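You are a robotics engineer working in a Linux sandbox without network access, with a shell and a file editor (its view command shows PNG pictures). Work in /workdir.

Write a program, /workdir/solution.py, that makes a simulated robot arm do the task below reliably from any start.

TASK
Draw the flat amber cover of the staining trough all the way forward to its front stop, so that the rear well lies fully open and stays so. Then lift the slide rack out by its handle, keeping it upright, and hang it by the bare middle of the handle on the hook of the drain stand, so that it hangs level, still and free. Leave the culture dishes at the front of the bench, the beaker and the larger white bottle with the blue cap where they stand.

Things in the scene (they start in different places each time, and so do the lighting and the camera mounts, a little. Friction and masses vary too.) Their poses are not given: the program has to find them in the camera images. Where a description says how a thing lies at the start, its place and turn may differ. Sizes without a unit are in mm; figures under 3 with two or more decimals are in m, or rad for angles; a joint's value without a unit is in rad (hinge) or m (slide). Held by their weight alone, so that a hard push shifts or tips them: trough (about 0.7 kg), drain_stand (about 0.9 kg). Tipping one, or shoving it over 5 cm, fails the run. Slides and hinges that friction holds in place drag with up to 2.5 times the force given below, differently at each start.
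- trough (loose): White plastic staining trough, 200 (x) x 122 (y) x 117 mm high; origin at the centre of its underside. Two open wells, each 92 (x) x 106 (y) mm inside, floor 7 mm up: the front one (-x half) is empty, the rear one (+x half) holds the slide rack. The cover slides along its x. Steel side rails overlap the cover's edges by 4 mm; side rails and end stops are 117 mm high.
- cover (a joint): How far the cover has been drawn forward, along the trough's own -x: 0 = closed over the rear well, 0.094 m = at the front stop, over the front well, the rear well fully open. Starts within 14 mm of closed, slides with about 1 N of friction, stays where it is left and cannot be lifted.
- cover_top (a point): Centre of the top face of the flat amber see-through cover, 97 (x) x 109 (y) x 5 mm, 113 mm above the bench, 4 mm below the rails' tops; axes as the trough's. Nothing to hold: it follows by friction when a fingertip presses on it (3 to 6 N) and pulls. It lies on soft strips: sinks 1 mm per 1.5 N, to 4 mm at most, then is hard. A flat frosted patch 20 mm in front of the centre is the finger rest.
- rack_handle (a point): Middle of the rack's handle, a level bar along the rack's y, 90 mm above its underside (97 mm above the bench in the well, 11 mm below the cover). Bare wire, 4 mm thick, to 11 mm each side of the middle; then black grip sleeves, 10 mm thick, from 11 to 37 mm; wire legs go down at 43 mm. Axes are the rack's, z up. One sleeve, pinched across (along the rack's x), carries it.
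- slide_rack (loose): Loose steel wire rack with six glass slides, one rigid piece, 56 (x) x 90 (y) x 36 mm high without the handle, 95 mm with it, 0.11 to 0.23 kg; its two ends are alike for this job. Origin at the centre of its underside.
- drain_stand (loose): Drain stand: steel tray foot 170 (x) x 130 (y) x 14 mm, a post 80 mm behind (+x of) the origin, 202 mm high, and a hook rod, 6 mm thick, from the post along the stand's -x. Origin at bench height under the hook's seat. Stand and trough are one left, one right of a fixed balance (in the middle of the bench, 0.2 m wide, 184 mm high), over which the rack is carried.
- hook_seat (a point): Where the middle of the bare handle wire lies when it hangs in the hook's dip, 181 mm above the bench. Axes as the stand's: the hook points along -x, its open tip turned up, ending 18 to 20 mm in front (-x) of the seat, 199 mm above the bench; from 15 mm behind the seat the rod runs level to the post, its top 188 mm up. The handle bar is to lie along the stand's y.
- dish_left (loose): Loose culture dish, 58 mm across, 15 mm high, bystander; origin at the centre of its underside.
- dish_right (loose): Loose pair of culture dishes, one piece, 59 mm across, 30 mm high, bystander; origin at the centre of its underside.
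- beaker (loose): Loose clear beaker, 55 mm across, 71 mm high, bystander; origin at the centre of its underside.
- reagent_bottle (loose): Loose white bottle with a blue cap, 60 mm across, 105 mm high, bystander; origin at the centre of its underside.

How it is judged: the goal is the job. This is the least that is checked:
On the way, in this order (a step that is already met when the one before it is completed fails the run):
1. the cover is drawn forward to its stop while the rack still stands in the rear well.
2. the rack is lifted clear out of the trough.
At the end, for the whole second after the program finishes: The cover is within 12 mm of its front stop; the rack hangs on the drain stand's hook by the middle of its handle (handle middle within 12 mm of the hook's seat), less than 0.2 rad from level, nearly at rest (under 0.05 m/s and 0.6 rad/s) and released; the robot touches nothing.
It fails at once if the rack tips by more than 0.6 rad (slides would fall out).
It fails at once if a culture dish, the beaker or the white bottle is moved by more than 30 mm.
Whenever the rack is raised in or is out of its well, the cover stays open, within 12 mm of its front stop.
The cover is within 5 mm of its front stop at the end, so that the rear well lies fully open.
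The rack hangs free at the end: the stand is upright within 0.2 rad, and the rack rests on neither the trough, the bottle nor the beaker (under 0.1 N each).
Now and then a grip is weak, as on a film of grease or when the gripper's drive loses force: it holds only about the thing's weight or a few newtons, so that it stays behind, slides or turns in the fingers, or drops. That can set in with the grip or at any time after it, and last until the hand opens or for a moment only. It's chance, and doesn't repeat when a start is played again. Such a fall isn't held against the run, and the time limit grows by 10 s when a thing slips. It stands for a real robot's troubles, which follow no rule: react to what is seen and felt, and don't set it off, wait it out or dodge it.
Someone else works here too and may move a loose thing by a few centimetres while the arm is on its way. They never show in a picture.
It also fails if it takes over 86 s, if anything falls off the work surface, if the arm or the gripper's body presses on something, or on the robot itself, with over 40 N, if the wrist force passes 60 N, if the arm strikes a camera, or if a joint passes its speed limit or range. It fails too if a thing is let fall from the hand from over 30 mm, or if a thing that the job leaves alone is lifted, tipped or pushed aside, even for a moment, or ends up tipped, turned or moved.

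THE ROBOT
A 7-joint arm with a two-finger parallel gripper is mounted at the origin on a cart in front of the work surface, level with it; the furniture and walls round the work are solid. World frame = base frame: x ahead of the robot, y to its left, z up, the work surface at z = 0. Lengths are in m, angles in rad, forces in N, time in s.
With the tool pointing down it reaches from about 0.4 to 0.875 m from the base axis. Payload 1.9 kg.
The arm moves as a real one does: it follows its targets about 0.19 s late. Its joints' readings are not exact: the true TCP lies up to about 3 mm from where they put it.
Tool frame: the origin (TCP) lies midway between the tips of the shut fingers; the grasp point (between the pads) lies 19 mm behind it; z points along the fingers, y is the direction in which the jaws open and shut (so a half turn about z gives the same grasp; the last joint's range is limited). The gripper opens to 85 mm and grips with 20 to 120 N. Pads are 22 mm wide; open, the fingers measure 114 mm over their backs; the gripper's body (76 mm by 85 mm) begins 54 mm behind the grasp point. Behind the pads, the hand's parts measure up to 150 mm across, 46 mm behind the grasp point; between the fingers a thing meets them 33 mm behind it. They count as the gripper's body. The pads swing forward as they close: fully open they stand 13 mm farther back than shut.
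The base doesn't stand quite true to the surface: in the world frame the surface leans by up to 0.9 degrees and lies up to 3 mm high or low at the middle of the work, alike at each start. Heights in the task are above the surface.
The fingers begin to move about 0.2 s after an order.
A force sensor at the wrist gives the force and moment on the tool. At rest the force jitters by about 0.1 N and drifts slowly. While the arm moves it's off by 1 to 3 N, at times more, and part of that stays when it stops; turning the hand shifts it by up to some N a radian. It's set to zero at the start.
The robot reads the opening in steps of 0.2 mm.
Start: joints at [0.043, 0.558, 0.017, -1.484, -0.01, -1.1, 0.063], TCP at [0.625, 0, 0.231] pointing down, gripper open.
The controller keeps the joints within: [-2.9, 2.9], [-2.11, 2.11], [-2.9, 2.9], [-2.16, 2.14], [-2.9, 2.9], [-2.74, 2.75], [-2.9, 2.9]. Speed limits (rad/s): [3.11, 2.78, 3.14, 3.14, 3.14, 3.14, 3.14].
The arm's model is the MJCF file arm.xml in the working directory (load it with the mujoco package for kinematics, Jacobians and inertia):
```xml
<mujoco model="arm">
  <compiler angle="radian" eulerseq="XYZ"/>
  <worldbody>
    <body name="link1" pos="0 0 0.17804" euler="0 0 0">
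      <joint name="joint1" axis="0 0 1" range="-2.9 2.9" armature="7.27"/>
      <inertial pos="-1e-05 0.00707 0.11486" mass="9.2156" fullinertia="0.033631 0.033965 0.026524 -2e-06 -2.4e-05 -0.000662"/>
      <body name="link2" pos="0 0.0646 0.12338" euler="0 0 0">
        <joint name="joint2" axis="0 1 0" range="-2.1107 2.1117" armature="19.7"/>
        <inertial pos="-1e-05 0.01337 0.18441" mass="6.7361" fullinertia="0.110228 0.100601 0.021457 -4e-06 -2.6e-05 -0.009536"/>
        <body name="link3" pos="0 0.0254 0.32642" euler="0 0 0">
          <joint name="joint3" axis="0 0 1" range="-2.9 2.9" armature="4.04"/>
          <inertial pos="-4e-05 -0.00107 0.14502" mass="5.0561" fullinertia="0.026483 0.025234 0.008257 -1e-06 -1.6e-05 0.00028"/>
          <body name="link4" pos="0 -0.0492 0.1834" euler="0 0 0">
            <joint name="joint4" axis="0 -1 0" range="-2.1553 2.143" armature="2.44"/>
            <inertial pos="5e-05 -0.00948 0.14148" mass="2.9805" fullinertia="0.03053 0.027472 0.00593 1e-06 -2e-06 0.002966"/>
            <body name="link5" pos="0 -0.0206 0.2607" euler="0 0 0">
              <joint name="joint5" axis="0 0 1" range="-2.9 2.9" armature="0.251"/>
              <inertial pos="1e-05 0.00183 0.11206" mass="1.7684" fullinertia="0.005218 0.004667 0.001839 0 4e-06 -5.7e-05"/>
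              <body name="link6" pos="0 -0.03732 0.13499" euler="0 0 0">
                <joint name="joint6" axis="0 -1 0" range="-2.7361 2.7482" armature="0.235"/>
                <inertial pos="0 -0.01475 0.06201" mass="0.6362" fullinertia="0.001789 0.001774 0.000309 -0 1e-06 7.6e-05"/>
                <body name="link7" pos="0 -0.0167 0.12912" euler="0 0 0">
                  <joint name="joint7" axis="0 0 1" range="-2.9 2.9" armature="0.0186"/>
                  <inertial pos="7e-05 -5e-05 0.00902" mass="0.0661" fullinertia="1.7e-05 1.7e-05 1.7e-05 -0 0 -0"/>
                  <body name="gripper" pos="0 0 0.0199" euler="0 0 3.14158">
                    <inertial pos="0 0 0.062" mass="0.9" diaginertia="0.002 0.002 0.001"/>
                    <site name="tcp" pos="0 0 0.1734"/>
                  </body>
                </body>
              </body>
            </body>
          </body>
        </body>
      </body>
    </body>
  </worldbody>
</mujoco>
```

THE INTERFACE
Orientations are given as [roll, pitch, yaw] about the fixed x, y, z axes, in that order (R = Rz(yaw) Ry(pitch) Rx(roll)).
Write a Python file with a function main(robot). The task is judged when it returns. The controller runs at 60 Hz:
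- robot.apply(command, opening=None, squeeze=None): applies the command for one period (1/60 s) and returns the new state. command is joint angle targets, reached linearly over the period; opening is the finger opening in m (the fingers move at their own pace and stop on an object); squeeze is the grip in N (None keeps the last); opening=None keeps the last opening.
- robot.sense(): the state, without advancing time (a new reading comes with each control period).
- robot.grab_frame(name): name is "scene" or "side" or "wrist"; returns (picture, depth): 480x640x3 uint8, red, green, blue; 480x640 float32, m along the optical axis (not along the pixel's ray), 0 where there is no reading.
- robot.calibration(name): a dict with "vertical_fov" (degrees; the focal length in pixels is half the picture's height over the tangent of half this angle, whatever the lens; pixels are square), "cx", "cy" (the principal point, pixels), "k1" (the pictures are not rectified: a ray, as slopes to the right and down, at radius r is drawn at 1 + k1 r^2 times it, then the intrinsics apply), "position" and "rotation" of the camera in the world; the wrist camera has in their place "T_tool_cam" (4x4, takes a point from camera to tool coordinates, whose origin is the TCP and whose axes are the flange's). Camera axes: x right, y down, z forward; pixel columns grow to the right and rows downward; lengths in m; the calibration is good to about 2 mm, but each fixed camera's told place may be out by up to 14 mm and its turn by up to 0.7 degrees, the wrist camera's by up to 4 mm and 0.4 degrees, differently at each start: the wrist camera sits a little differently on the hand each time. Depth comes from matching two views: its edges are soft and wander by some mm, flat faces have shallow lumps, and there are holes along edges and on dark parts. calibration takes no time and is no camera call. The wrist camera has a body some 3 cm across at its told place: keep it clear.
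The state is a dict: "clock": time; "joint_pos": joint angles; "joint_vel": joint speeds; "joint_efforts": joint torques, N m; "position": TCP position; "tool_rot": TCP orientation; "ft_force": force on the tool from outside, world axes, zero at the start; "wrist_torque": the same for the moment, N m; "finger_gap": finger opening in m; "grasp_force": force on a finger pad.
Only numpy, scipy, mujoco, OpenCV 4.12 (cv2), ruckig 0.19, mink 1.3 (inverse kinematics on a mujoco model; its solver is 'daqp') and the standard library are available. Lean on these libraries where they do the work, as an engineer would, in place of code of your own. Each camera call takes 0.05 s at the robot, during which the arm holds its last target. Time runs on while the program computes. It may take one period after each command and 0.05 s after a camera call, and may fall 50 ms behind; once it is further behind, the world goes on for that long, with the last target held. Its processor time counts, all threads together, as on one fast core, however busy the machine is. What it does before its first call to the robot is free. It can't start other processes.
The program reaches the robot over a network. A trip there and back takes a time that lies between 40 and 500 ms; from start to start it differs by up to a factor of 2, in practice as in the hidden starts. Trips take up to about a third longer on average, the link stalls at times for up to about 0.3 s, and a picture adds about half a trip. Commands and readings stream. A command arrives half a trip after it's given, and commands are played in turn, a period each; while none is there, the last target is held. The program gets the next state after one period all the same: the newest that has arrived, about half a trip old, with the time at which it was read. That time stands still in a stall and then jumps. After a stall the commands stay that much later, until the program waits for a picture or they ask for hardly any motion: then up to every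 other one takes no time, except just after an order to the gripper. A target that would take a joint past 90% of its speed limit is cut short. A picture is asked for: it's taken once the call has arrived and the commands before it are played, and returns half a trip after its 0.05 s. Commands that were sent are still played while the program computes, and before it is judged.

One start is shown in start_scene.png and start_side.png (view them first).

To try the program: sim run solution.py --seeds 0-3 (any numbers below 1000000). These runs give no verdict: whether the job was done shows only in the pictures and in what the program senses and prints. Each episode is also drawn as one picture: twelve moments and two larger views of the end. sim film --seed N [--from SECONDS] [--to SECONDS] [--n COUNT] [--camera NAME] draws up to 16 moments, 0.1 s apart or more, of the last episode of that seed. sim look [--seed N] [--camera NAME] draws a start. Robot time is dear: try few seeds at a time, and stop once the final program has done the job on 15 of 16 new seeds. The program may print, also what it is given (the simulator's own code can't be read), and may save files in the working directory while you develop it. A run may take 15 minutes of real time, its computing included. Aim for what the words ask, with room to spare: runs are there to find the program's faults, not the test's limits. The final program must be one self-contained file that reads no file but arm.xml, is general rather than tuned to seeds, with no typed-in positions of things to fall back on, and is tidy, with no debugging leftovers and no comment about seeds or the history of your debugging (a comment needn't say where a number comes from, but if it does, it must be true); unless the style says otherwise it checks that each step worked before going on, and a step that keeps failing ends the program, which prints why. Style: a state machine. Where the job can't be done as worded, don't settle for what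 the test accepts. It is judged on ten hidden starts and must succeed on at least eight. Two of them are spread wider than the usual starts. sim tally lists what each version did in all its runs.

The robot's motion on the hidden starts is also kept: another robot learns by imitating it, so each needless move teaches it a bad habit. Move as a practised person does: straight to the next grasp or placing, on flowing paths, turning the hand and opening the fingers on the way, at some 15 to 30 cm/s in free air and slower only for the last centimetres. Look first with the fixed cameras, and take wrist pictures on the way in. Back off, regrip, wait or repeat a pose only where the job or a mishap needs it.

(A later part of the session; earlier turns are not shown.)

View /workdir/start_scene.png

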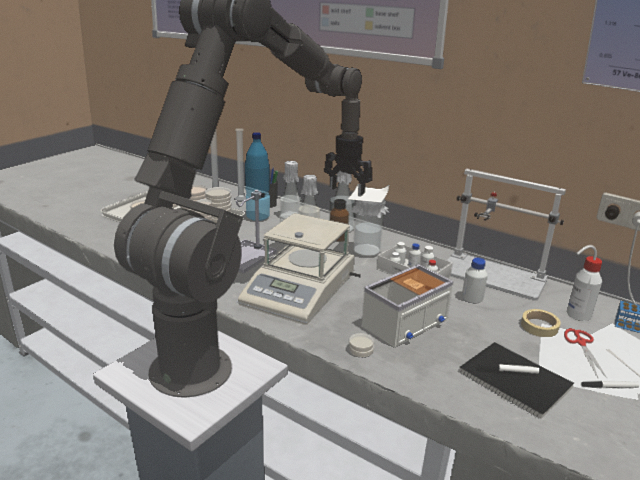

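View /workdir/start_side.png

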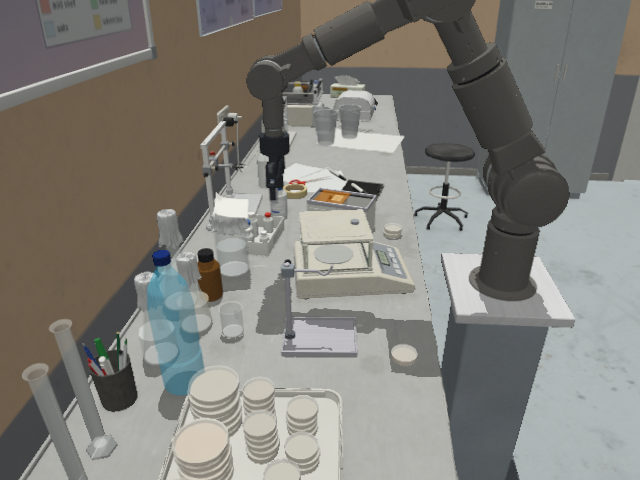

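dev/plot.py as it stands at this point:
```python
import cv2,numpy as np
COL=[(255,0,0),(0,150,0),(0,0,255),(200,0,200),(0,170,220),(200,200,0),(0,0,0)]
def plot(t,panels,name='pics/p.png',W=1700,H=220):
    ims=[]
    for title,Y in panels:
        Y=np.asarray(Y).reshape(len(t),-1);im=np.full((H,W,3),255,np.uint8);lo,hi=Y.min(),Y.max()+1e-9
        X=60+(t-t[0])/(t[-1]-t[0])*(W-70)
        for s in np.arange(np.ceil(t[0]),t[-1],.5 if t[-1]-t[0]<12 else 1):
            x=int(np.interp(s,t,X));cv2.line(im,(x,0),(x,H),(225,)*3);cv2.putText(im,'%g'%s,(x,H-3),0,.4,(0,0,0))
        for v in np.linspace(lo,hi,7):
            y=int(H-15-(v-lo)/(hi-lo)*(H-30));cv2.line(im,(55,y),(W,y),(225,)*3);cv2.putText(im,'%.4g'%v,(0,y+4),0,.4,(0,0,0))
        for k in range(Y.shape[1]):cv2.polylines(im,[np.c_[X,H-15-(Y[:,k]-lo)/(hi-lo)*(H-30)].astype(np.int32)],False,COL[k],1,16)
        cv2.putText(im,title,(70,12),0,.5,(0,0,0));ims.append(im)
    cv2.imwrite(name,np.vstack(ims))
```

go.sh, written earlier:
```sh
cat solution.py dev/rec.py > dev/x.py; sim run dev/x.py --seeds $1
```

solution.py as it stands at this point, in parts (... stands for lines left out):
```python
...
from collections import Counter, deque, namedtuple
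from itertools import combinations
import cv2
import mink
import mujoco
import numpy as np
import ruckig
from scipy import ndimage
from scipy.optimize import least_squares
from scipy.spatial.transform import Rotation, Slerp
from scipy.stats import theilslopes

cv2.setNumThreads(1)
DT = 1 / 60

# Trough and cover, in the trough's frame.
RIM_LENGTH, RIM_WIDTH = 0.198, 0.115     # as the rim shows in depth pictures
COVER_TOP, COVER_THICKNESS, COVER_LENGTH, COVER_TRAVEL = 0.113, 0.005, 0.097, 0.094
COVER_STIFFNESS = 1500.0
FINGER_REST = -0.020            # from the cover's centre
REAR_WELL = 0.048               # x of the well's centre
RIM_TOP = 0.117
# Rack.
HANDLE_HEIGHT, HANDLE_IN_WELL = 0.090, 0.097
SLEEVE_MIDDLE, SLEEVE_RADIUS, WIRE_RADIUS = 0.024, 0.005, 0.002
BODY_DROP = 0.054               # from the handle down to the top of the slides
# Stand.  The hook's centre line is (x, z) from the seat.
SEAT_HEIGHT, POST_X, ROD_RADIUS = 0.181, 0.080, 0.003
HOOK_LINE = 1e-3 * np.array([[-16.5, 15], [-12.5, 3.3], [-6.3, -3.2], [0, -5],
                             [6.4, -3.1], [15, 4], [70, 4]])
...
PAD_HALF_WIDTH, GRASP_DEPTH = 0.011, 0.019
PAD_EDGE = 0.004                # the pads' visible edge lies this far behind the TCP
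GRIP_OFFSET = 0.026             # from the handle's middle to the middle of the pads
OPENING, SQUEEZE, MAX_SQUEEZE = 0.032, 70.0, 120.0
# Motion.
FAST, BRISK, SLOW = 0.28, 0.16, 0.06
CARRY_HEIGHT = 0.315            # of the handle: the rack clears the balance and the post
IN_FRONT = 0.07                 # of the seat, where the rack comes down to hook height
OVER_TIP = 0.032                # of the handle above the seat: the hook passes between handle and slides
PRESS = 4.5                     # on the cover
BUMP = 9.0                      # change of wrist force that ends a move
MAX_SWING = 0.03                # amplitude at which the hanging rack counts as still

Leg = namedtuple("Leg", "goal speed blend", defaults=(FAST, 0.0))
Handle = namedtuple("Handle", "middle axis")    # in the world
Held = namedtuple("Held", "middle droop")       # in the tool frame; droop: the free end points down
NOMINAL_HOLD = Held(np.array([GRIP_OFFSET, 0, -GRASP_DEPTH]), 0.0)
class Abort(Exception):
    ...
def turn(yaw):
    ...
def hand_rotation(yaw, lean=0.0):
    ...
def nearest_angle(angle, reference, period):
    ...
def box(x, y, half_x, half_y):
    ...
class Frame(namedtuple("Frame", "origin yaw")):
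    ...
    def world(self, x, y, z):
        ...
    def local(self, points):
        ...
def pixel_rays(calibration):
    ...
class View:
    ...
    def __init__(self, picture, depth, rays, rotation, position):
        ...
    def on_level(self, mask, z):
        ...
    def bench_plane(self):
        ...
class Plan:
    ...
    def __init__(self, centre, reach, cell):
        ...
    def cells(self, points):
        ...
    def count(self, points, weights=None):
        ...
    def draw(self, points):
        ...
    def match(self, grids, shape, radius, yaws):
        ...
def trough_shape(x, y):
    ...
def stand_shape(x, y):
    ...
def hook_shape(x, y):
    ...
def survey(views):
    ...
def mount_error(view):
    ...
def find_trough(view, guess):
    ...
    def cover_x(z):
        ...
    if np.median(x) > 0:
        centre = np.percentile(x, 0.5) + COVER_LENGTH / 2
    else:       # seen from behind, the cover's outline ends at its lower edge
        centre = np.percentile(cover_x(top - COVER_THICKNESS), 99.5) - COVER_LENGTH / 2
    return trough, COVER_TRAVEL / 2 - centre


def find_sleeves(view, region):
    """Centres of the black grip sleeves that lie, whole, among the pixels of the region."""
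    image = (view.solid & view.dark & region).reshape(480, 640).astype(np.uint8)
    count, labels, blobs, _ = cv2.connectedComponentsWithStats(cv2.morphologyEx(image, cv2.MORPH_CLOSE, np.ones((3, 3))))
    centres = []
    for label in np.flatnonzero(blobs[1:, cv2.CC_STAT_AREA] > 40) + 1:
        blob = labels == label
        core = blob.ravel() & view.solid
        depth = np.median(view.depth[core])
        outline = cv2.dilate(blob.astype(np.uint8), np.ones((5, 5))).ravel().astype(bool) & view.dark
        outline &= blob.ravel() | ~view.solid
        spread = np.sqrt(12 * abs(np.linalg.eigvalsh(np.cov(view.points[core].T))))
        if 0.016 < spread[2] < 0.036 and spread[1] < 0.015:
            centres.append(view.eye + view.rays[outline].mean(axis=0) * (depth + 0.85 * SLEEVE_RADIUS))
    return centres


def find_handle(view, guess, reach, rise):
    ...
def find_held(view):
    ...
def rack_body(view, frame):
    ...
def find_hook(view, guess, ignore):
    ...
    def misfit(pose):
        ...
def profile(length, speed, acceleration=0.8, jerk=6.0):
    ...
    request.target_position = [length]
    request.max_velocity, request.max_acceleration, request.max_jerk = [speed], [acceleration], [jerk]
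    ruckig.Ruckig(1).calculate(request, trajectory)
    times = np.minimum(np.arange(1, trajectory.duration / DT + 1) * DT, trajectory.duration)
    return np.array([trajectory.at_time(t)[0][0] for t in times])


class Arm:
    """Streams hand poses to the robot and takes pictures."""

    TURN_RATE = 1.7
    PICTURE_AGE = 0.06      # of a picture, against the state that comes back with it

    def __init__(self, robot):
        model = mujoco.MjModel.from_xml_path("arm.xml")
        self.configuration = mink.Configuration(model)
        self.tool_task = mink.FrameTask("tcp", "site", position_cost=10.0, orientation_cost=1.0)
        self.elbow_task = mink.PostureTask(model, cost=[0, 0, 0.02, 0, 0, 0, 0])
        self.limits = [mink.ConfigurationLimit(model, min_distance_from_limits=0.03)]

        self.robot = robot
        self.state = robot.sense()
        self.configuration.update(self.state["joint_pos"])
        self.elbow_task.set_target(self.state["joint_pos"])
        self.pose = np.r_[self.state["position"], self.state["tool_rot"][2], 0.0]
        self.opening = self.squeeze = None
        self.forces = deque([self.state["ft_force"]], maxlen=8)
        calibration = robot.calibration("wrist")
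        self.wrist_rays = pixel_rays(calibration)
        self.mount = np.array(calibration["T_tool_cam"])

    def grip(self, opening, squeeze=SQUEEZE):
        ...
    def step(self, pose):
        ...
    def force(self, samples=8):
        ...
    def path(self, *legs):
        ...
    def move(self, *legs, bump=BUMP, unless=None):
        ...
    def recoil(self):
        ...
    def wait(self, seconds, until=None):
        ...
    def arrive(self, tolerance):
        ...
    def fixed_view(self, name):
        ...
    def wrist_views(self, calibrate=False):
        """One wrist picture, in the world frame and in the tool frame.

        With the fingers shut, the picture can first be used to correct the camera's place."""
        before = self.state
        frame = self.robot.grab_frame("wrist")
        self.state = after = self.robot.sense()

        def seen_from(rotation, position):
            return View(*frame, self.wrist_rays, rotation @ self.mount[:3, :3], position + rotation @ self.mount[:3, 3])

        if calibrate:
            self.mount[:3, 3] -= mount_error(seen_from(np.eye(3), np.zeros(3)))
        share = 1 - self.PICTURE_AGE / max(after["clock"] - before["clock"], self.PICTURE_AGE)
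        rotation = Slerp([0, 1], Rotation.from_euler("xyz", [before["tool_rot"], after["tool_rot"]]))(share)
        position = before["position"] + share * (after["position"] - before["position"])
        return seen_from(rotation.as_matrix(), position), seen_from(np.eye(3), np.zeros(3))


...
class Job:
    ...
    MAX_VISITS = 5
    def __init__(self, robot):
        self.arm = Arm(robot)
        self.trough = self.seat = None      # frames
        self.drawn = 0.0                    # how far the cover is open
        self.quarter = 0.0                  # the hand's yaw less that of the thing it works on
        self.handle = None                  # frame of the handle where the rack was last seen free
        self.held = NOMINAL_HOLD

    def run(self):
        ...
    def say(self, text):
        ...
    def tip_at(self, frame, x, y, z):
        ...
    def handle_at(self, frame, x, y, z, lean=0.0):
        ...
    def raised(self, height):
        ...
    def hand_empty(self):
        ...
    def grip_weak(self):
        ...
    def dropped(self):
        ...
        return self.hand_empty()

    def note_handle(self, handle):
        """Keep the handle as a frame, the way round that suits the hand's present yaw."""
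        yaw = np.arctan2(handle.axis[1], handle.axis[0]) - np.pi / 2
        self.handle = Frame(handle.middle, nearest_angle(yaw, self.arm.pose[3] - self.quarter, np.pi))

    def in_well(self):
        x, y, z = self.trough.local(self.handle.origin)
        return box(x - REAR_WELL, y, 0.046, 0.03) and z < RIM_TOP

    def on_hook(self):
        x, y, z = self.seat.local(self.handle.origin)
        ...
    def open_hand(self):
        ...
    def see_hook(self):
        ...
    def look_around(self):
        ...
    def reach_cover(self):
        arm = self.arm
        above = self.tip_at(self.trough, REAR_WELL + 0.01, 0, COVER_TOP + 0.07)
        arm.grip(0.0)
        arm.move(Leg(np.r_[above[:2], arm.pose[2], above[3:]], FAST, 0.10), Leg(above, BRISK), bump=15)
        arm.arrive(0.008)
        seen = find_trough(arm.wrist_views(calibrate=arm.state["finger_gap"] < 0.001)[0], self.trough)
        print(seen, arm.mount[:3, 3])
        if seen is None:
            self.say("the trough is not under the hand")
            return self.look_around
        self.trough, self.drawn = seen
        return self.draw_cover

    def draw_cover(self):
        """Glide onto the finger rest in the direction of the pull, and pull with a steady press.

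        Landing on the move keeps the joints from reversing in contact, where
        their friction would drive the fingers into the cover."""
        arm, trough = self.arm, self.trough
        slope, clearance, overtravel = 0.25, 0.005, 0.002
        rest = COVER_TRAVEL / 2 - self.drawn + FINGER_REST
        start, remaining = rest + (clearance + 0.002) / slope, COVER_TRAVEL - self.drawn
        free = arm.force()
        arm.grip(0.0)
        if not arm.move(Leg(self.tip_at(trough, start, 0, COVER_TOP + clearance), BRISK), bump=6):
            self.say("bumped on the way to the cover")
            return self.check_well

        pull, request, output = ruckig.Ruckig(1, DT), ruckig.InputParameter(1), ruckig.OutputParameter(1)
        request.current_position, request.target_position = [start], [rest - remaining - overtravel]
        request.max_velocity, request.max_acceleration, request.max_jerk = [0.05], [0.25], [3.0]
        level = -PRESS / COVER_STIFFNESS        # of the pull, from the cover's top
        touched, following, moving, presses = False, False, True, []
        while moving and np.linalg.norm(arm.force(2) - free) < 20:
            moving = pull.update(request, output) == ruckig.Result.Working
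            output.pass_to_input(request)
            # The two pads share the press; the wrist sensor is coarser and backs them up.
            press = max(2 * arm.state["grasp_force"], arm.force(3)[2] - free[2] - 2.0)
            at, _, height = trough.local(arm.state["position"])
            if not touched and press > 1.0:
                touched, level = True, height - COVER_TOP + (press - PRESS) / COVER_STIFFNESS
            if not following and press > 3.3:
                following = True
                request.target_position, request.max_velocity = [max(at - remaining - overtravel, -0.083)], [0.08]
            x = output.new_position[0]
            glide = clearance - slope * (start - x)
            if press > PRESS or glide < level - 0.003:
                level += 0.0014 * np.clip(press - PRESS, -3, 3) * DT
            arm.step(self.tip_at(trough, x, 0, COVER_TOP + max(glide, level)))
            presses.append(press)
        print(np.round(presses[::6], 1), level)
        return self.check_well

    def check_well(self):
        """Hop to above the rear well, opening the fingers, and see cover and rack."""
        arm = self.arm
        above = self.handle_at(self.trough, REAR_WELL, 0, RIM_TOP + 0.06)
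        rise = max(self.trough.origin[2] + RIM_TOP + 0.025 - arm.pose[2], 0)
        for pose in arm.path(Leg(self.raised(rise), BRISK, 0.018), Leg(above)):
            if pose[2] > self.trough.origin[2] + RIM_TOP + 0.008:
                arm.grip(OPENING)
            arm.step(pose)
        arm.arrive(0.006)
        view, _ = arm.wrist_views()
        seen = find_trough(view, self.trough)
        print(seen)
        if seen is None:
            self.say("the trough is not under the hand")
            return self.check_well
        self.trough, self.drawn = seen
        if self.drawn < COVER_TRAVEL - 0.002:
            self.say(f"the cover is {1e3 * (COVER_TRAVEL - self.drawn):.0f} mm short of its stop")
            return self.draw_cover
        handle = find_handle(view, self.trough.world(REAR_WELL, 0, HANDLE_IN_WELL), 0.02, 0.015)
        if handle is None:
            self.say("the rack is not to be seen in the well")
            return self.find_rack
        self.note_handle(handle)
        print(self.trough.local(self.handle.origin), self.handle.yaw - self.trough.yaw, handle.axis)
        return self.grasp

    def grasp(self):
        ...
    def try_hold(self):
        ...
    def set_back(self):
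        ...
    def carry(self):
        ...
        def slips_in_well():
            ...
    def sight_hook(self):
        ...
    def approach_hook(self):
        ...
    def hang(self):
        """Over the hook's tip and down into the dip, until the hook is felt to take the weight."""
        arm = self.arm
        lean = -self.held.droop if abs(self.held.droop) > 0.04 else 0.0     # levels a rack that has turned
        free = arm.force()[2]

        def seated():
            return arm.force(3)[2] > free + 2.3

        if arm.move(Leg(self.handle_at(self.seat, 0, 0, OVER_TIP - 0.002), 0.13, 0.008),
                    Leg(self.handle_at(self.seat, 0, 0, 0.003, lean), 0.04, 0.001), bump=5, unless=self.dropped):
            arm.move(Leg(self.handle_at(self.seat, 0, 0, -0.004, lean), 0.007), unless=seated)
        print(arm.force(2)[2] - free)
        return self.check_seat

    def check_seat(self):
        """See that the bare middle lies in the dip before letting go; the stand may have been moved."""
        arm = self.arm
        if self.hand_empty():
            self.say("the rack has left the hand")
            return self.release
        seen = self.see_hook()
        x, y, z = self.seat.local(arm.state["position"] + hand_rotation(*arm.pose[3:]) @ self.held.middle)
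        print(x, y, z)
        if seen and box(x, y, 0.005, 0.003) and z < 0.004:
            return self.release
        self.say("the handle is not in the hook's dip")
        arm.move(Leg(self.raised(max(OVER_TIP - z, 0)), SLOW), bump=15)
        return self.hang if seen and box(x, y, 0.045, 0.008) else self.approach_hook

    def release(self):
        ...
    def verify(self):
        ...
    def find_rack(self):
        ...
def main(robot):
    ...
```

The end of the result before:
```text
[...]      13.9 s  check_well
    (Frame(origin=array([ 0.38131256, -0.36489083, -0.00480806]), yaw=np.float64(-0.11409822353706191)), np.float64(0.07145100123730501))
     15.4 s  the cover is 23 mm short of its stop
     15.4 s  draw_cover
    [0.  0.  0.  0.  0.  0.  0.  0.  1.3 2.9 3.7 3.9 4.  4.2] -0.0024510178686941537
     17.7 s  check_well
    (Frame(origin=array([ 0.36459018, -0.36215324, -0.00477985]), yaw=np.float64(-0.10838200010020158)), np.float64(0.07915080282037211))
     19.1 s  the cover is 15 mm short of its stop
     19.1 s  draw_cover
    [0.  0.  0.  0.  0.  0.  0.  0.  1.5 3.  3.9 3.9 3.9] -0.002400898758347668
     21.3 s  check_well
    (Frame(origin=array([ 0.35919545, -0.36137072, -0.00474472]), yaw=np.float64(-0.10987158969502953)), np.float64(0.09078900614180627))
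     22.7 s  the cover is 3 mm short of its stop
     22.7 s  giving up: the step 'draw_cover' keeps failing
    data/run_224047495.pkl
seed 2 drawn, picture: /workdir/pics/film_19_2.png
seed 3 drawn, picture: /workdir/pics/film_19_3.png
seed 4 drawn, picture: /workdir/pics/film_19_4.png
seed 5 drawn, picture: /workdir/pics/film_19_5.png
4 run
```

```bash
cd /workdir; cat > dev/pull.py <<'E'
import pickle,numpy as np,sys
from plot import plot
np.set_printoptions(precision=1,suppress=True,linewidth=220)
for arg in sys.argv[1:]:
    f,t0,t1=arg.split(':');d=pickle.load(open('data/run_%s.pkl'%f,'rb'));L=[l[3] for l in d['log'] if float(t0)<l[3]['clock']<float(t1)]
    P=np.array([s['position'] for s in L]);F=np.array([s['ft_force'] for s in L]);g=np.array([s['grasp_force'] for s in L]);t=np.array([s['clock'] for s in L])
    yaw=L[len(L)//2]['tool_rot'][2];yaw=(yaw+np.pi/2+np.pi/2)%np.pi-np.pi/2;u=np.array([np.cos(yaw),np.sin(yaw),0]);w=np.array([-u[1],u[0],0])
    i=np.argmax(g>.05);F-=F[max(i-30,0):i-2].mean(0);n=(len(L)-i+12)//9
    M=lambda a:a[i-12:i-12+9*n].reshape(n,9).mean(1)
    print(f);print(' x   ',M((P[i]-P)@u*1e3));print(' v   ',M(-np.gradient(P@u)*6e4));print(' pull',M(F@u));print(' lat ',M(F@w));print(' N   ',M(2*g))
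E
python dev/pull.py 224047495:2.7:6.3 224047495:7.4:10.6 224047495:19:21.8 224051422:2.1:5.6 224051091:2.4:5.8 224062556:2.3:5.8 223050109:7:11.5 223050886:7:11.5 223491369:2.2:5.2 223477607:2.4:5.5 223454686:2.4:5.5
```

```text
224047495
 x    [ -6.2   0.8   7.8  15.2  23.3  31.4  41.6  53.2  65.2  77.2  89.2 100.1 107.2 109.5]
 v    [44.5 47.2 47.7 52.3 53.1 58.9 74.7 79.4 80.2 80.2 79.  62.5 30.1  4.4]
 pull [-0.2  0.5  1.8  2.9  2.   1.6  2.4  2.8  2.6  2.7  2.5  2.   1.7  1.5]
 lat  [0.  0.3 0.6 0.3 0.5 0.6 0.9 0.1 0.5 0.1 0.  0.  0.2 1. ]
 N    [0.  0.5 2.5 3.6 3.9 4.4 4.9 4.8 4.8 4.8 4.8 4.5 4.3 3.7]
224047495
 x    [-6.7  0.8  7.8 15.1 22.6 32.  43.5 54.3 61.2 63.5 64.7]
 v    [49.7 48.1 48.  47.7 54.6 71.7 77.7 62.  29.4  4.9 23. ]
 pull [-0.3 -0.2  1.7  2.2  2.   2.8  2.1  1.7  1.8  1.8 -0.2]
 lat  [-0.2  0.1 -0.2 -0.5 -0.6 -0.3 -0.4  0.  -0.1  0.2  0.4]
 N    [0.  0.6 2.8 3.7 4.  4.6 4.6 4.4 4.4 4.4 1.1]
224047495
 x    [-6.7  0.8  8.  15.6 22.1 25.6 26.2 28.9]
 v    [49.7 48.1 49.9 49.8 34.8 11.3  1.7 33.3]
 pull [-0.2  0.4  2.3  2.8  2.9  2.4  1.1  0.1]
 lat  [-0.4 -0.1 -0.  -0.3  0.2  0.4  0.7 -0.1]
 N    [0.  0.8 3.  3.9 3.9 4.2 3.7 0.2]
224051422
 x    [ -6.    0.7   7.8  15.2  22.5  29.4  30.8  43.   47.3  57.3  68.9  80.9  92.8 104.  111.9 114.9]
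 v    [36.2 47.1 49.7 47.4 49.7 30.9 36.6 51.9 51.  75.  78.9 81.  77.7 67.3 35.9  6.1]
 pull [0.5 1.2 1.1 1.5 2.  1.8 2.  2.1 2.4 2.1 2.8 2.6 1.7 2.  2.8 2.3]
 lat  [ 0.   0.1 -0.1  0.2  0.5  0.8  0.6  1.5  2.3  2.5  1.9  2.4  2.2  2.4  0.2 -0.4]
 N    [0.  0.5 0.7 1.7 3.4 4.  4.  4.  5.1 5.3 5.  4.9 4.7 4.4 4.1 3.8]
224051091
 x    [ -5.9   0.7   7.5  14.6  22.1  29.7  38.6  50.2  62.2  74.2  86.   97.1 104.3 107.1 108.6]
 v    [36.4 46.  46.3 48.4 50.8 52.4 69.3 78.2 81.8 80.  77.1 65.  32.6  6.2 26.3]
 pull [0.1 0.7 1.3 2.1 2.6 2.3 2.2 2.2 2.2 2.  2.7 2.3 2.6 2.4 0.6]
 lat  [ 0.3  0.4  0.7  0.1  0.3  0.2  1.   1.8  1.8  1.9  0.9  0.7 -0.   0.5  0.3]
 N    [0.  0.5 1.2 2.4 3.9 4.2 4.5 4.5 4.4 4.4 4.5 4.4 4.2 4.1 0.9]
224062556
 x    [ -5.4   0.7   7.8  15.2  22.6  30.3  39.8  51.3  63.3  75.2  87.2  99.  108.6 113.5 114.5 116.2]
 v    [28.  46.7 48.4 49.6 50.  54.4 72.1 79.6 79.8 79.6 79.7 75.  50.1 16.3  1.3 24. ]
 pull [0.1 1.3 1.8 2.2 3.  2.2 2.5 2.  2.8 3.  2.3 2.4 2.8 2.5 1.6 0.4]
 lat  [ 0.2 -0.1  0.   0.4  0.4  0.7  0.8  1.   0.3  1.3  0.8  1.2  1.2  0.5 -0.4  0.2]
 N    [0.  1.3 2.4 2.8 3.8 4.1 4.4 4.4 4.4 4.5 4.6 4.6 4.4 4.5 3.8 0.2]
223050109
 x    [-0.  -0.  -0.  -0.  -0.  -0.  -0.  -0.   0.   0.4  5.2 13.9 22.9 31.9 40.9 50.  59.  68.  77.1 85.7 90.7 91.7 92.  92.  92.  92.1]
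 v    [ 0.2  0.   0.  -0.   0.  -0.  -0.   0.   0.5  9.9 52.6 59.7 60.1 60.1 60.1 60.2 60.2 60.2 60.1 50.  16.5  2.   1.3  0.  -0.   4.9]
 pull [ 0.1 -0.3 -0.6 -0.3 -0.3 -0.3 -0.3 -0.3 -0.   2.7  3.2  3.1  2.8  3.1  3.2  2.8  2.6  2.8  2.9  2.4  2.6  2.7  2.7  2.9  2.9  2.6]
 lat  [-0.1 -0.3 -1.  -0.7 -0.8 -0.8 -0.8 -0.8 -0.5  5.4  7.2  6.9  6.6  5.7  5.5  5.3  5.3  4.5  4.5  4.8  5.6  5.9  4.4  4.1  4.2  2.8]
 N    [ 0.   1.1  4.5  5.7  5.7  5.7  5.7  5.7  5.8 17.7 21.2 20.  20.1 20.2 20.3 20.4 20.6 20.7 20.8 20.1 18.6 19.8 21.  21.2 21.1 10. ]
223050886
 x    [ 0.5  0.  -0.  -0.  -0.  -0.  -0.  -0.  -0.   1.3  7.1 15.7 24.6 33.6 42.7 51.8 60.8 69.9 78.9 86.8 93.3 95.4 95.7 95.7 95.7]
 v    [-1.  -2.9  0.2  0.   0.   0.  -0.  -0.   0.2 23.6 50.9 59.8 59.7 60.4 60.4 60.4 60.4 60.4 56.4 52.8 27.9  4.7  0.4  0.1  0. ]
 pull [ 0.1 -0.2  0.8  0.8  0.8  0.8  0.8  0.7  0.7  2.7  2.9  2.5  2.7  2.8  2.6  3.1  3.   3.1  4.   6.   5.4  6.2  6.4  6.5  6.5]
 lat  [-0.  -0.3  2.3  2.6  2.6  2.6  2.6  2.6  2.7  3.3  7.   7.5  6.9  6.4  6.5  6.4  6.3  5.8  5.5  0.1  0.3  0.2  0.2  0.1  0.1]
 N    [ 0.   1.   4.4  7.7  8.1  8.1  8.1  8.1  8.1 18.5 31.3 29.  28.4 28.3 28.1 27.9 27.7 27.5 27.  21.3 20.2 21.  21.5 21.6 21.5]
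223491369
 x    [ -3.1   0.8   9.7  20.9  32.   42.5  53.   63.5  74.   84.5  94.7 102.2 105.3 105.9]
 v    [13.1 41.7 71.9 75.2 72.3 69.5 70.1 69.8 69.8 70.  62.9 34.8  8.3 10.4]
 pull [0.1 1.1 1.8 2.  2.4 2.1 2.3 2.6 1.7 2.4 2.2 1.8 2.4 0.1]
 lat  [ 0.  -0.3 -0.2 -1.3 -2.3 -2.6 -2.  -1.8 -0.9  0.2  0.2  1.1  0.7 -0.8]
 N    [0.  1.  2.3 3.2 5.7 8.8 6.2 5.4 4.9 4.7 4.6 4.4 4.4 2. ]
223477607
 x    [ -2.7   0.6   8.7  20.   31.5  42.2  52.7  63.2  73.7  84.2  93.9  99.9 101.5 102.5]
 v    [11.6 34.3 70.7 77.7 73.8 70.  70.1 69.9 69.9 69.4 55.7 23.5  2.2 17.2]
 pull [ 0.1  1.3  2.1  2.4  3.1  2.1  2.5  2.   2.7  3.   2.1  2.1  1.7 -0.3]
 lat  [ 0.2  0.1 -0.3 -0.4 -2.2 -3.  -2.5 -1.7 -2.  -0.9 -1.4 -0.6 -0.   0.4]
 N    [0.  1.1 2.6 3.  5.2 7.8 6.2 5.5 5.1 4.8 4.6 4.4 4.1 0.7]
223454686
 x    [ -5.3   1.   10.   20.1  30.5  41.   51.6  62.1  72.6  83.2  93.6 101.7 105.3 106.2]
 v    [25.3 54.3 65.2 68.  70.5 70.3 70.2 70.3 70.3 70.6 65.6 39.2 11.2  9.6]
 pull [0.2 0.8 1.9 1.7 2.3 2.4 2.6 2.6 2.8 2.6 1.9 2.1 2.4 0.7]
 lat  [0.  0.1 0.3 0.3 0.7 0.1 0.6 0.6 0.3 0.8 0.9 0.9 0.3 0.4]
 N    [0.  1.  2.  2.6 4.6 5.4 5.3 5.1 4.9 4.8 4.7 4.5 4.3 2.1]
```

```bash
cd /workdir; python - <<'E'
s=open('solution.py').read()
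def R(a,b):
    global s
    assert s.count(a)==1,a
    s=s.replace(a,b)
def B(a,b,new):
    global s
    i=s.index(a);j=s.index(b,i);s=s[:i]+new+s[j:]
R("def find_sleeves(",'''def track_pull(view, trough):
    """Seen from the hand on the cover: how far the trough has come forward, and how far the cover is drawn."""
    x, y, z = trough.local(view.points[view.solid]).T
    rim = box(x, y, 0.115, 0.05) & (abs(z - RIM_TOP) < 0.003)
    cover = trough.local(view.on_level(view.amber, trough.origin[2] + COVER_TOP - COVER_SINK))
    cover = cover[box(cover[:, 0], cover[:, 1], 0.12, 0.035), 0]
    if (rim & (x > 0.04)).sum() < 100 or len(cover) < 1000:
        return None
    crept = RIM_LENGTH / 2 - np.percentile(x[rim & (x > 0.04)], 99)
    return crept, COVER_TRAVEL / 2 - COVER_LENGTH / 2 - np.percentile(cover, 0.5) - crept


def find_sleeves(''')
R("COVER_STIFFNESS = 1500.0\n","COVER_SINK, COVER_SINK_FORCE = 0.004, 6.0       # beyond this the cover is hard\n")
R("PRESS = 4.5                     # on the cover","PRESSES = (5.3, 14.0, 22.0)     # on the cover; the harder ones pin down a trough that slides along\nARM_STIFFNESS = 7000.0")
R("class Arm:",'''def press_depth(force):
    """How far below the cover's top the fingertips' target must lie to press with this force."""
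    return COVER_SINK * min(force / COVER_SINK_FORCE, 1) + max(force - COVER_SINK_FORCE, 0) / ARM_STIFFNESS


class Arm:''')
R("        return seen_from(rotation.as_matrix(), position), seen","        self.picture_position = position\n        return seen_from(rotation.as_matrix(), position), seen")
R("        self.wrist_rays =","        self.picture_position = None        # of the TCP in the last wrist picture\n        self.wrist_rays =")
R("        self.quarter = 0.0   ","        self.press = PRESSES[0]\n        self.quarter = 0.0   ")
B("        arm, trough = self.arm, self.trough\n        slope","    def check_well",'''        arm, trough = self.arm, self.trough
        slope, clearance, overtravel, glance_after = 0.25, 0.005, 0.003, 0.02
        rest = COVER_TRAVEL / 2 - self.drawn + FINGER_REST
        start, remaining = rest + (clearance + 0.002) / slope, COVER_TRAVEL - self.drawn
        free = arm.force()
        arm.grip(0.0)
        if not arm.move(Leg(self.tip_at(trough, start, 0, COVER_TOP + clearance), BRISK), bump=6):
            self.say("bumped on the way to the cover")
            return self.check_well

        pull, request, output = ruckig.Ruckig(1, DT), ruckig.InputParameter(1), ruckig.OutputParameter(1)
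        request.current_position, request.target_position = [start], [rest - remaining - overtravel]
        request.max_velocity, request.max_acceleration, request.max_jerk = [0.05], [0.25], [3.0]
        surface = crept = 0.0       # the cover's top as felt; the trough's creep
        touched, glance_at, moving, presses = False, None, True, []
        while moving and np.linalg.norm(arm.force(2) - free) < self.press + 15:
            moving = pull.update(request, output) == ruckig.Result.Working
            output.pass_to_input(request)
            x = output.new_position[0]
            # The two pads share the press; the wrist sensor is coarser and backs them up.
            press = max(2 * arm.state["grasp_force"], arm.force(3)[2] - free[2] - 2.0)
            at, _, height = trough.local(arm.state["position"])
            if not touched and press > 1.0:
                touched, surface = True, height - COVER_TOP + press_depth(press)
            if glance_at is None and press > 2.8:       # from here on the cover follows
                glance_at = at - glance_after
                request.target_position = [max(at - remaining - overtravel, FRONT_LIMIT)]
            glide, level = clearance - slope * (start - x), surface - press_depth(self.press)
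            if press > self.press or glide < level - 0.003:
                surface += 2.0 * np.clip(press_depth(press) - press_depth(self.press), -0.002, 0.002) * DT
            arm.step(self.tip_at(trough, x, 0, COVER_TOP + max(glide, level)))
            presses.append(press)

            if glance_at is not None and request.target_position[0] + 0.008 < x < glance_at - 0.008:
                seen = track_pull(arm.wrist_views()[0], trough)
                glance_at = -np.inf
                print('glance', seen, at)
                if seen:
                    if seen[0] > crept + 0.004:
                        self.press_harder()
                        glance_at = at - 1.5 * glance_after
                    else:
                        request.max_velocity = [0.08]
                    crept, drawn = seen
                    end = trough.local(arm.picture_position)[0] - (COVER_TRAVEL - drawn) - overtravel
                    request.target_position = [np.clip(end, FRONT_LIMIT - crept, x - 0.006)]
        print(np.round(presses[::6], 1), surface)
        self.trough = Frame(trough.world(-crept, 0, 0), trough.yaw)
        return self.check_well

''')
R("REAR_WELL = 0.048 ","FRONT_LIMIT = -0.083            # for the fingertips, which must not meet the end stop\nREAR_WELL = 0.048 ")
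R("    def in_well(self):",'''    def press_harder(self):
        self.press = min([p for p in PRESSES if p > self.press], default=self.press)
        self.say(f"the trough slides along with its cover: pressing with {self.press:.0f} N")

    def in_well(self):''')
R('''        self.trough, self.drawn = seen
        if self.drawn < COVER_TRAVEL - 0.002:
            self.say(f"the cover is {1e3 * (COVER_TRAVEL - self.drawn):.0f} mm short of its stop")
''','''        crept = -self.trough.local(seen[0].origin)[0]
        self.trough, self.drawn = seen
        if self.drawn < COVER_TRAVEL - 0.001:
            self.say(f"the cover is {1e3 * (COVER_TRAVEL - self.drawn):.0f} mm short of its stop")
            if crept > 0.004:
                self.press_harder()
''')
B('        """Over the hook\'s tip and down',"    def check_seat",'''        """Over the hook's tip and down into the dip."""
        lean = -self.held.droop if abs(self.held.droop) > 0.025 else 0.0    # levels a rack that has turned
        self.arm.move(Leg(self.handle_at(self.seat, 0, 0, OVER_TIP - 0.002), 0.13, 0.008),
                      Leg(self.handle_at(self.seat, 0, 0, 0.0005, lean), 0.04), bump=5, unless=self.dropped)
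        self.arm.arrive(0.002)
        return self.check_seat

''')
R("        print(x, y, z)\n","        print(x, y, z, arm.force(2))\n")
open('solution.py','w').write(s)
E
python - <<'E'
import pickle
d=pickle.load(open('/workdir/data/run_224062556.pkl','rb'))
for q,o,sq,s in d['log']:
    if 8.7<s['clock']<12.1 and abs(s['grasp_force']-68.3)>1.5 and round(s['clock']*60)%3==0:print(round(s['clock'],2),sq,s['position'].round(3),round(s['grasp_force']),s['finger_gap'])
E
sh dev/go.sh 5-8
```

```text
9.64 None [0.533 0.295 0.191] 27 0.008878
9.66 120.0 [0.532 0.295 0.193] 18 0.009264
9.69 120.0 [0.532 0.295 0.198] 13 0.009457
9.71 120.0 [0.532 0.295 0.201] 12 0.009457
9.74 120.0 [0.532 0.295 0.206] 90 0.006755
9.76 None [0.532 0.295 0.209] 118 0.0059830000000000005
9.79 None [0.532 0.295 0.215] 117 0.0059830000000000005
9.81 None [0.532 0.295 0.218] 117 0.0059830000000000005
9.84 None [0.532 0.295 0.225] 117 0.0059830000000000005
9.86 None [0.532 0.295 0.228] 117 0.0059830000000000005
9.89 None [0.532 0.294 0.235] 117 0.0059830000000000005
9.91 None [0.532 0.294 0.239] 117 0.0059830000000000005
9.94 None [0.531 0.294 0.246] 117 0.0059830000000000005
9.96 None [0.531 0.294 0.249] 117 0.0059830000000000005
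9.99 None [0.53  0.292 0.256] 117 0.0059830000000000005
10.01 None [0.53  0.292 0.26 ] 117 0.0059830000000000005
10.04 None [0.529 0.289 0.266] 117 0.0059830000000000005
10.06 None [0.529 0.288 0.269] 117 0.0059830000000000005
10.09 None [0.528 0.284 0.275] 117 0.0059830000000000005
10.11 None [0.528 0.281 0.278] 117 0.0059830000000000005
10.14 None [0.528 0.277 0.284] 117 0.0059830000000000005
10.16 None [0.529 0.274 0.287] 117 0.0059830000000000005
10.19 None [0.529 0.268 0.291] 117 0.0059830000000000005
10.21 None [0.529 0.264 0.293] 117 0.0059830000000000005
10.24 None [0.528 0.256 0.296] 117 0.0059830000000000005
10.26 None [0.528 0.251 0.297] 117 0.0059830000000000005
10.29 None [0.526 0.242 0.298] 117 0.0059830000000000005
10.31 None [0.525 0.237 0.299] 117 0.0059830000000000005
10.34 None [0.523 0.227 0.3  ] 117 0.0059830000000000005
10.36 None [0.522 0.223 0.3  ] 117 0.0059830000000000005
10.39 None [0.52  0.213 0.301] 117 0.0059830000000000005
10.41 None [0.52  0.209 0.301] 117 0.0059830000000000005
10.44 None [0.518 0.2   0.301] 117 0.0059830000000000005
10.46 None [0.518 0.195 0.301] 117 0.0059830000000000005
10.49 None [0.516 0.186 0.301] 117 0.0059830000000000005
10.51 None [0.515 0.181 0.301] 117 0.0059830000000000005
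10.54 None [0.514 0.172 0.301] 117 0.0059830000000000005
10.56 None [0.513 0.168 0.302] 117 0.0059830000000000005
10.59 None [0.512 0.158 0.302] 117 0.0059830000000000005
10.61 None [0.511 0.154 0.302] 117 0.0059830000000000005
10.64 None [0.509 0.144 0.302] 117 0.0059830000000000005
10.66 None [0.509 0.14  0.302] 117 0.0059830000000000005
10.69 None [0.507 0.131 0.302] 117 0.0059830000000000005
10.71 None [0.506 0.126 0.302] 117 0.0059830000000000005
10.74 None [0.505 0.117 0.302] 117 0.0059830000000000005
10.76 None [0.504 0.112 0.302] 117 0.0059830000000000005
10.79 None [0.503 0.103 0.302] 117 0.0059830000000000005
10.81 None [0.502 0.098 0.302] 117 0.0059830000000000005
10.84 None [0.5   0.089 0.302] 117 0.0059830000000000005
10.86 None [0.5   0.084 0.302] 117 0.0059830000000000005
10.89 None [0.498 0.075 0.302] 117 0.0059830000000000005
10.91 None [0.497 0.07  0.302] 117 0.0059830000000000005
10.94 None [0.496 0.061 0.302] 117 0.0059830000000000005
10.96 None [0.495 0.057 0.302] 117 0.0059830000000000005
10.99 None [0.493 0.047 0.302] 117 0.0059830000000000005
11.01 None [0.493 0.043 0.302] 117 0.0059830000000000005
11.04 None [0.491 0.033 0.302] 117 0.0059830000000000005
11.06 None [0.49  0.029 0.302] 117 0.0059830000000000005
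11.09 None [0.489 0.02  0.302] 117 0.0059830000000000005
11.11 None [0.488 0.015 0.302] 117 0.0059830000000000005
11.14 None [0.487 0.006 0.302] 117 0.0059830000000000005
11.16 None [0.486 0.001 0.302] 117 0.0059830000000000005
11.19 None [ 0.484 -0.008  0.302] 117 0.0059830000000000005
11.21 None [ 0.484 -0.013  0.302] 117 0.0059830000000000005
11.24 None [ 0.482 -0.022  0.302] 117 0.0059830000000000005
11.26 None [ 0.481 -0.027  0.302] 117 0.0059830000000000005
11.29 None [ 0.48  -0.036  0.302] 117 0.0059830000000000005
11.31 None [ 0.479 -0.041  0.302] 117 0.0059830000000000005
11.34 None [ 0.477 -0.05   0.302] 117 0.0059830000000000005
11.36 None [ 0.477 -0.055  0.302] 117 0.0059830000000000005
11.39 None [ 0.475 -0.064  0.302] 117 0.0059830000000000005
11.41 None [ 0.474 -0.068  0.302] 117 0.0059830000000000005
11.44 None [ 0.473 -0.078  0.302] 117 0.0059830000000000005
11.46 None [ 0.472 -0.082  0.302] 117 0.0059830000000000005
11.49 None [ 0.47  -0.092  0.302] 117 0.0059830000000000005
11.51 None [ 0.469 -0.096  0.302] 117 0.0059830000000000005
11.54 None [ 0.467 -0.105  0.302] 117 0.0059830000000000005
11.56 None [ 0.466 -0.11   0.302] 117 0.0059830000000000005
11.59 None [ 0.464 -0.119  0.302] 117 0.0059830000000000005
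11.61 None [ 0.463 -0.124  0.302] 117 0.0059830000000000005
11.64 None [ 0.46  -0.133  0.302] 117 0.0059830000000000005
11.66 None [ 0.459 -0.137  0.301] 117 0.0059830000000000005
11.69 None [ 0.457 -0.146  0.301] 117 0.0059830000000000005
11.71 None [ 0.456 -0.151  0.301] 117 0.0059830000000000005
11.74 None [ 0.454 -0.16   0.301] 117 0.0059830000000000005
11.76 None [ 0.453 -0.164  0.301] 117 0.0059830000000000005
11.79 None [ 0.452 -0.173  0.301] 117 0.0059830000000000005
11.81 None [ 0.452 -0.178  0.301] 117 0.0059830000000000005
11.84 None [ 0.45  -0.186  0.301] 117 0.0059830000000000005
11.86 None [ 0.449 -0.19   0.301] 117 0.0059830000000000005
11.89 None [ 0.448 -0.197  0.301] 117 0.0059830000000000005
11.91 None [ 0.447 -0.201  0.301] 117 0.0059830000000000005
11.94 None [ 0.446 -0.207  0.301] 117 0.0059830000000000005
11.96 None [ 0.445 -0.21   0.301] 117 0.0059830000000000005
11.99 None [ 0.444 -0.215  0.301] 117 0.0059830000000000005
12.01 None [ 0.444 -0.218  0.301] 117 0.0059830000000000005
seed 5: ran (20.78 s, 0.62 s of it while the program computed)
  peaks (forces smoothed over 0.04 s; joint_speed as a share of its limit): {'wrist_N': 21.65, 'joint_speed': 0.46}
  printed:
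      0.0 s  look_around
    Frame(origin=array([ 0.4975, -0.3725,  0.    ]), yaw=np.float64(-0.11999999999999922)) Frame(origin=array([0.5425, 0.2625, 0.    ]), yaw=np.float64(-0.23999999999999932))
      0.0 s  reach_cover
    (Frame(origin=array([ 0.495158  , -0.3793194 , -0.00418289]), yaw=np.float64(-0.12750480576071843)), np.float64(-0.0014962093668564602)) [ 0.07432899  0.02067145 -0.14329845]
      2.8 s  draw_cover
    glance (np.float64(0.005360035278216074), np.float64(0.012402081276116524)) 0.016803436937238278
      5.0 s  the trough slides along with its cover: pressing with 14 N
    glance (np.float64(0.008457081763030214), np.float64(0.029195996936439428)) -0.007922997043769753
    [ 0.   0.   0.   0.   0.   0.   0.8  0.5  0.3  1.2  2.6  3.9  4.5  4.9
      4.9 12.9 18.9 18.3 15.7 20.  21.4 19.2 16.7 15.1 14.3 13.6 12.4] -0.00015775896844787737
      6.6 s  check_well
    (Frame(origin=array([ 0.48154163, -0.37959315, -0.00500687]), yaw=np.float64(-0.12938380276140876)), np.float64(0.09497897006004563))
    [0.05677374 0.00101516 0.09684608] -0.0039965940760621765 [ 0.13298449  0.99111221 -0.00342299]
      8.2 s  grasp
      9.7 s  try_hold
    Held(middle=array([ 0.02617842, -0.00033732, -0.01808826]), droop=np.float64(0.005617436562143186))
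     10.4 s  carry
     14.2 s  sight_hook
    Held(middle=array([ 0.02623034, -0.0003411 , -0.01808917]), droop=np.float64(-0.003361766159610789)) Frame(origin=array([0.54209476, 0.2664994 , 0.18224083]), yaw=np.float64(-0.24801117514057067))
     14.4 s  approach_hook
    Held(middle=array([ 0.02609867, -0.0003434 , -0.01801632]), droop=np.float64(0.004482431353914876)) Frame(origin=array([0.54203688, 0.26771105, 0.18264889]), yaw=np.float64(-0.27205063933724305))
     15.6 s  hang
     17.3 s  check_seat
    Held(middle=array([ 0.02622569, -0.00033857, -0.0180585 ]), droop=np.float64(-0.00011865541485740401)) Frame(origin=array([0.54216601, 0.26765411, 0.18215075]), yaw=np.float64(-0.2730038938402308))
    9.160738031220488e-05 0.0004899921233239154 0.001499051947419422 [ 0.10950044 -1.2592697  -1.49771374]
     17.4 s  release
     18.7 s  verify
    [-6.01589277e-05  3.47834723e-04 -8.63551223e-04] [ 0.26783582  0.96333917 -0.01554434]
    swing [0.01016141 0.00757706]
     19.4 s  done: the cover is open and the rack hangs on the hook
    data/run_224221650.pkl
seed 6: ran (18.85 s, 0.54 s of it while the program computed)
  peaks (forces smoothed over 0.04 s; joint_speed as a share of its limit): {'wrist_N': 6.3, 'joint_speed': 0.21}
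  printed:
      0.0 s  look_around
    Frame(origin=array([0.4475, 0.3675, 0.    ]), yaw=np.float64(-0.059999999999999165)) Frame(origin=array([ 0.4825, -0.2125,  0.    ]), yaw=np.float64(-0.11999999999999922))
      0.0 s  reach_cover
    (Frame(origin=array([0.45094072, 0.35479951, 0.00055816]), yaw=np.float64(-0.07300957003016449)), np.float64(0.004447816788515406)) [ 0.07760115  0.02068985 -0.13911822]
      2.6 s  draw_cover
    glance (np.float64(0.0008146613058983843), np.float64(0.03636447159115886)) 0.010504928299549925
    [0.  0.  0.  0.  0.  0.9 1.8 1.7 2.2 3.7 4.6 4.8 4.9 4.7 5.3 5.8 5.7 5.5
     5.4 5.2 5. ] 0.00068404204549766
      5.5 s  check_well
    (Frame(origin=array([4.47358065e-01, 3.56136850e-01, 2.68062472e-04]), yaw=np.float64(-0.0660240194874352)), np.float64(0.09597624459209925))
    [ 0.04356984 -0.0042397   0.09704316] -0.05417954954590441 [ 0.11991414  0.99278285 -0.00167777]
      6.8 s  grasp
      8.2 s  try_hold
    Held(middle=array([ 0.02608607, -0.00062818, -0.01828258]), droop=np.float64(0.005197750274198992))
      8.9 s  carry
     12.3 s  sight_hook
    Held(middle=array([ 0.02609333, -0.00044948, -0.01832795]), droop=np.float64(0.005677836175559124)) Frame(origin=array([ 0.47550081, -0.23089339,  0.17750561]), yaw=np.float64(-0.08727058242797604))
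     12.4 s  approach_hook
    Held(middle=array([ 0.0260361 , -0.00041582, -0.01781103]), droop=np.float64(-0.0041693202639227316)) Frame(origin=array([ 0.47572015, -0.23006035,  0.17844303]), yaw=np.float64(-0.09522316506080772))
     13.7 s  hang
     15.4 s  check_seat
    Held(middle=array([ 0.02611717, -0.00047078, -0.01789316]), droop=np.float64(-0.00043160100034375035)) Frame(origin=array([ 0.47507087, -0.23021783,  0.17816697]), yaw=np.float64(-0.09797409192488582))
    0.0010842950282549473 0.0005432455590239235 0.0012119343512099756 [-0.97904873  0.28673355 -1.80944861]
     15.5 s  release
     16.8 s  verify
    [ 0.00074447 -0.00028844 -0.00062313] [ 0.09084633  0.99581929 -0.00953326]
    swing [0.01140311 0.00662252]
     17.5 s  done: the cover is open and the rack hangs on the hook
    data/run_224219291.pkl
seed 7: ran (24.76 s, 0.46 s of it while the program computed)
  peaks (forces smoothed over 0.04 s; joint_speed as a share of its limit): {'wrist_N': 19.33, 'joint_speed': 0.53}
  printed:
      0.0 s  look_around
    Frame(origin=array([ 0.3925, -0.2575,  0.    ]), yaw=np.float64(-0.17999999999999927)) Frame(origin=array([0.4225, 0.3525, 0.    ]), yaw=np.float64(0.18000000000000105))
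      0.0 s  reach_cover
    (Frame(origin=array([ 0.39846694, -0.26408219, -0.00351212]), yaw=np.float64(-0.15945811671489654)), np.float64(0.004976337277153062)) [ 0.07753053  0.02285565 -0.14091642]
      2.5 s  draw_cover
    glance (np.float64(0.0013521170485636252), np.float64(0.023445152942900286)) 0.008172391950545496
    [0.  0.  0.  0.  0.  0.  0.4 0.6 1.3 2.5 4.  4.6 4.8 4.9 5.  5.7 5.9 5.8
     5.6 5.4 4.8 4.1 2. ] -0.0004824197358556066
      5.7 s  check_well
    (Frame(origin=array([ 0.38430174, -0.26352433, -0.0038399 ]), yaw=np.float64(-0.14652160088849125)), np.float64(0.077770420387524))
      7.2 s  the cover is 16 mm short of its stop
      7.2 s  the trough slides along with its cover: pressing with 14 N
      7.2 s  draw_cover
    [0.  0.  0.  0.  0.  0.  0.  0.  0.  0.  0.9 2.7 3.6 3.6 4.5 5.7 8. ] -1.1106489031050262e-06
      9.9 s  check_well
    (Frame(origin=array([ 0.38219213, -0.26153355, -0.00348471]), yaw=np.float64(-0.16388141537805304)), np.float64(0.09311391795236791))
     11.7 s  the rack is not to be seen in the well
     11.7 s  find_rack
    Handle(middle=array([ 0.42832117, -0.2718383 ,  0.09337391]), axis=array([ 0.17867948,  0.9835898 , -0.02499494]))
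     13.2 s  check_well
    (Frame(origin=array([ 0.38030659, -0.26080902, -0.00385604]), yaw=np.float64(-0.16900048250103838)), np.float64(0.09315448905667628))
     14.7 s  the rack is not to be seen in the well
     14.7 s  find_rack
    Handle(middle=array([ 0.42825075, -0.27229291,  0.09298123]), axis=array([0.18636487, 0.98245849, 0.0065921 ]))
     16.3 s  check_well
    (Frame(origin=array([ 0.38031309, -0.26078214, -0.00382694]), yaw=np.float64(-0.16637771644980456)), np.float64(0.09315509467835498))
     17.8 s  the rack is not to be seen in the well
     17.8 s  find_rack
    Handle(middle=array([ 0.42834275, -0.27229494,  0.09380685]), axis=array([ 0.19063624,  0.98146597, -0.01955459]))
     19.3 s  check_well
    (Frame(origin=array([ 0.3801838 , -0.26077803, -0.00381648]), yaw=np.float64(-0.16786432260107065)), np.float64(0.0930052350034927))
     20.8 s  the rack is not to be seen in the well
     20.8 s  find_rack
     23.1 s  find_rack
    Handle(middle=array([ 0.42863913, -0.27132818,  0.09388826]), axis=array([0.2009441 , 0.97958786, 0.00539338]))
     23.4 s  giving up: the step 'check_well' keeps failing
    data/run_224230927.pkl
seed 8: stopped at 8.33 s: the force at the wrist passed 60 N (8.33 s, 0.37 s of it while the program computed)
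  peaks (forces smoothed over 0.04 s; joint_speed as a share of its limit): {'wrist_N': 60.64, 'joint_speed': 0.57}
  printed:
      0.0 s  look_around
    Frame(origin=array([0.4825, 0.2775, 0.    ]), yaw=np.float64(0.120000000000001)) Frame(origin=array([ 0.5375, -0.3725,  0.    ]), yaw=np.float64(-0.059999999999999165))
      0.0 s  reach_cover
    (Frame(origin=array([0.48788385, 0.29176961, 0.00059782]), yaw=np.float64(0.17330635382017054)), np.float64(0.004195547625026358)) [ 0.07815682  0.02321735 -0.14121954]
      2.4 s  draw_cover
    glance (np.float64(0.0009815264914526806), np.float64(0.02435450938523014)) 0.009120459087189118
    [0.  0.  0.  0.  0.  0.7 1.1 0.8 1.5 2.8 4.2 4.6 4.6 4.7 4.8 5.7 6.1 5.8
     5.5 5.3 5.2 5.1 4.9] 0.0001896024081384873
      5.6 s  check_well
    (Frame(origin=array([0.48420748, 0.28920881, 0.00060937]), yaw=np.float64(0.1770314017591041)), np.float64(0.09472013133618243))
    [0.03151966 0.03840241 0.10015115] 0.8583863118567856 [ 0.85223273 -0.50551463 -0.13473804]
      7.0 s  grasp
    data/run_224199061.pkl
seed 5 drawn, picture: /workdir/pics/film_23_5.png
seed 6 drawn, picture: /workdir/pics/film_23_6.png
seed 7 drawn, picture: /workdir/pics/film_23_7.png
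seed 8 drawn, picture: /workdir/pics/film_23_8.png
4 run
```

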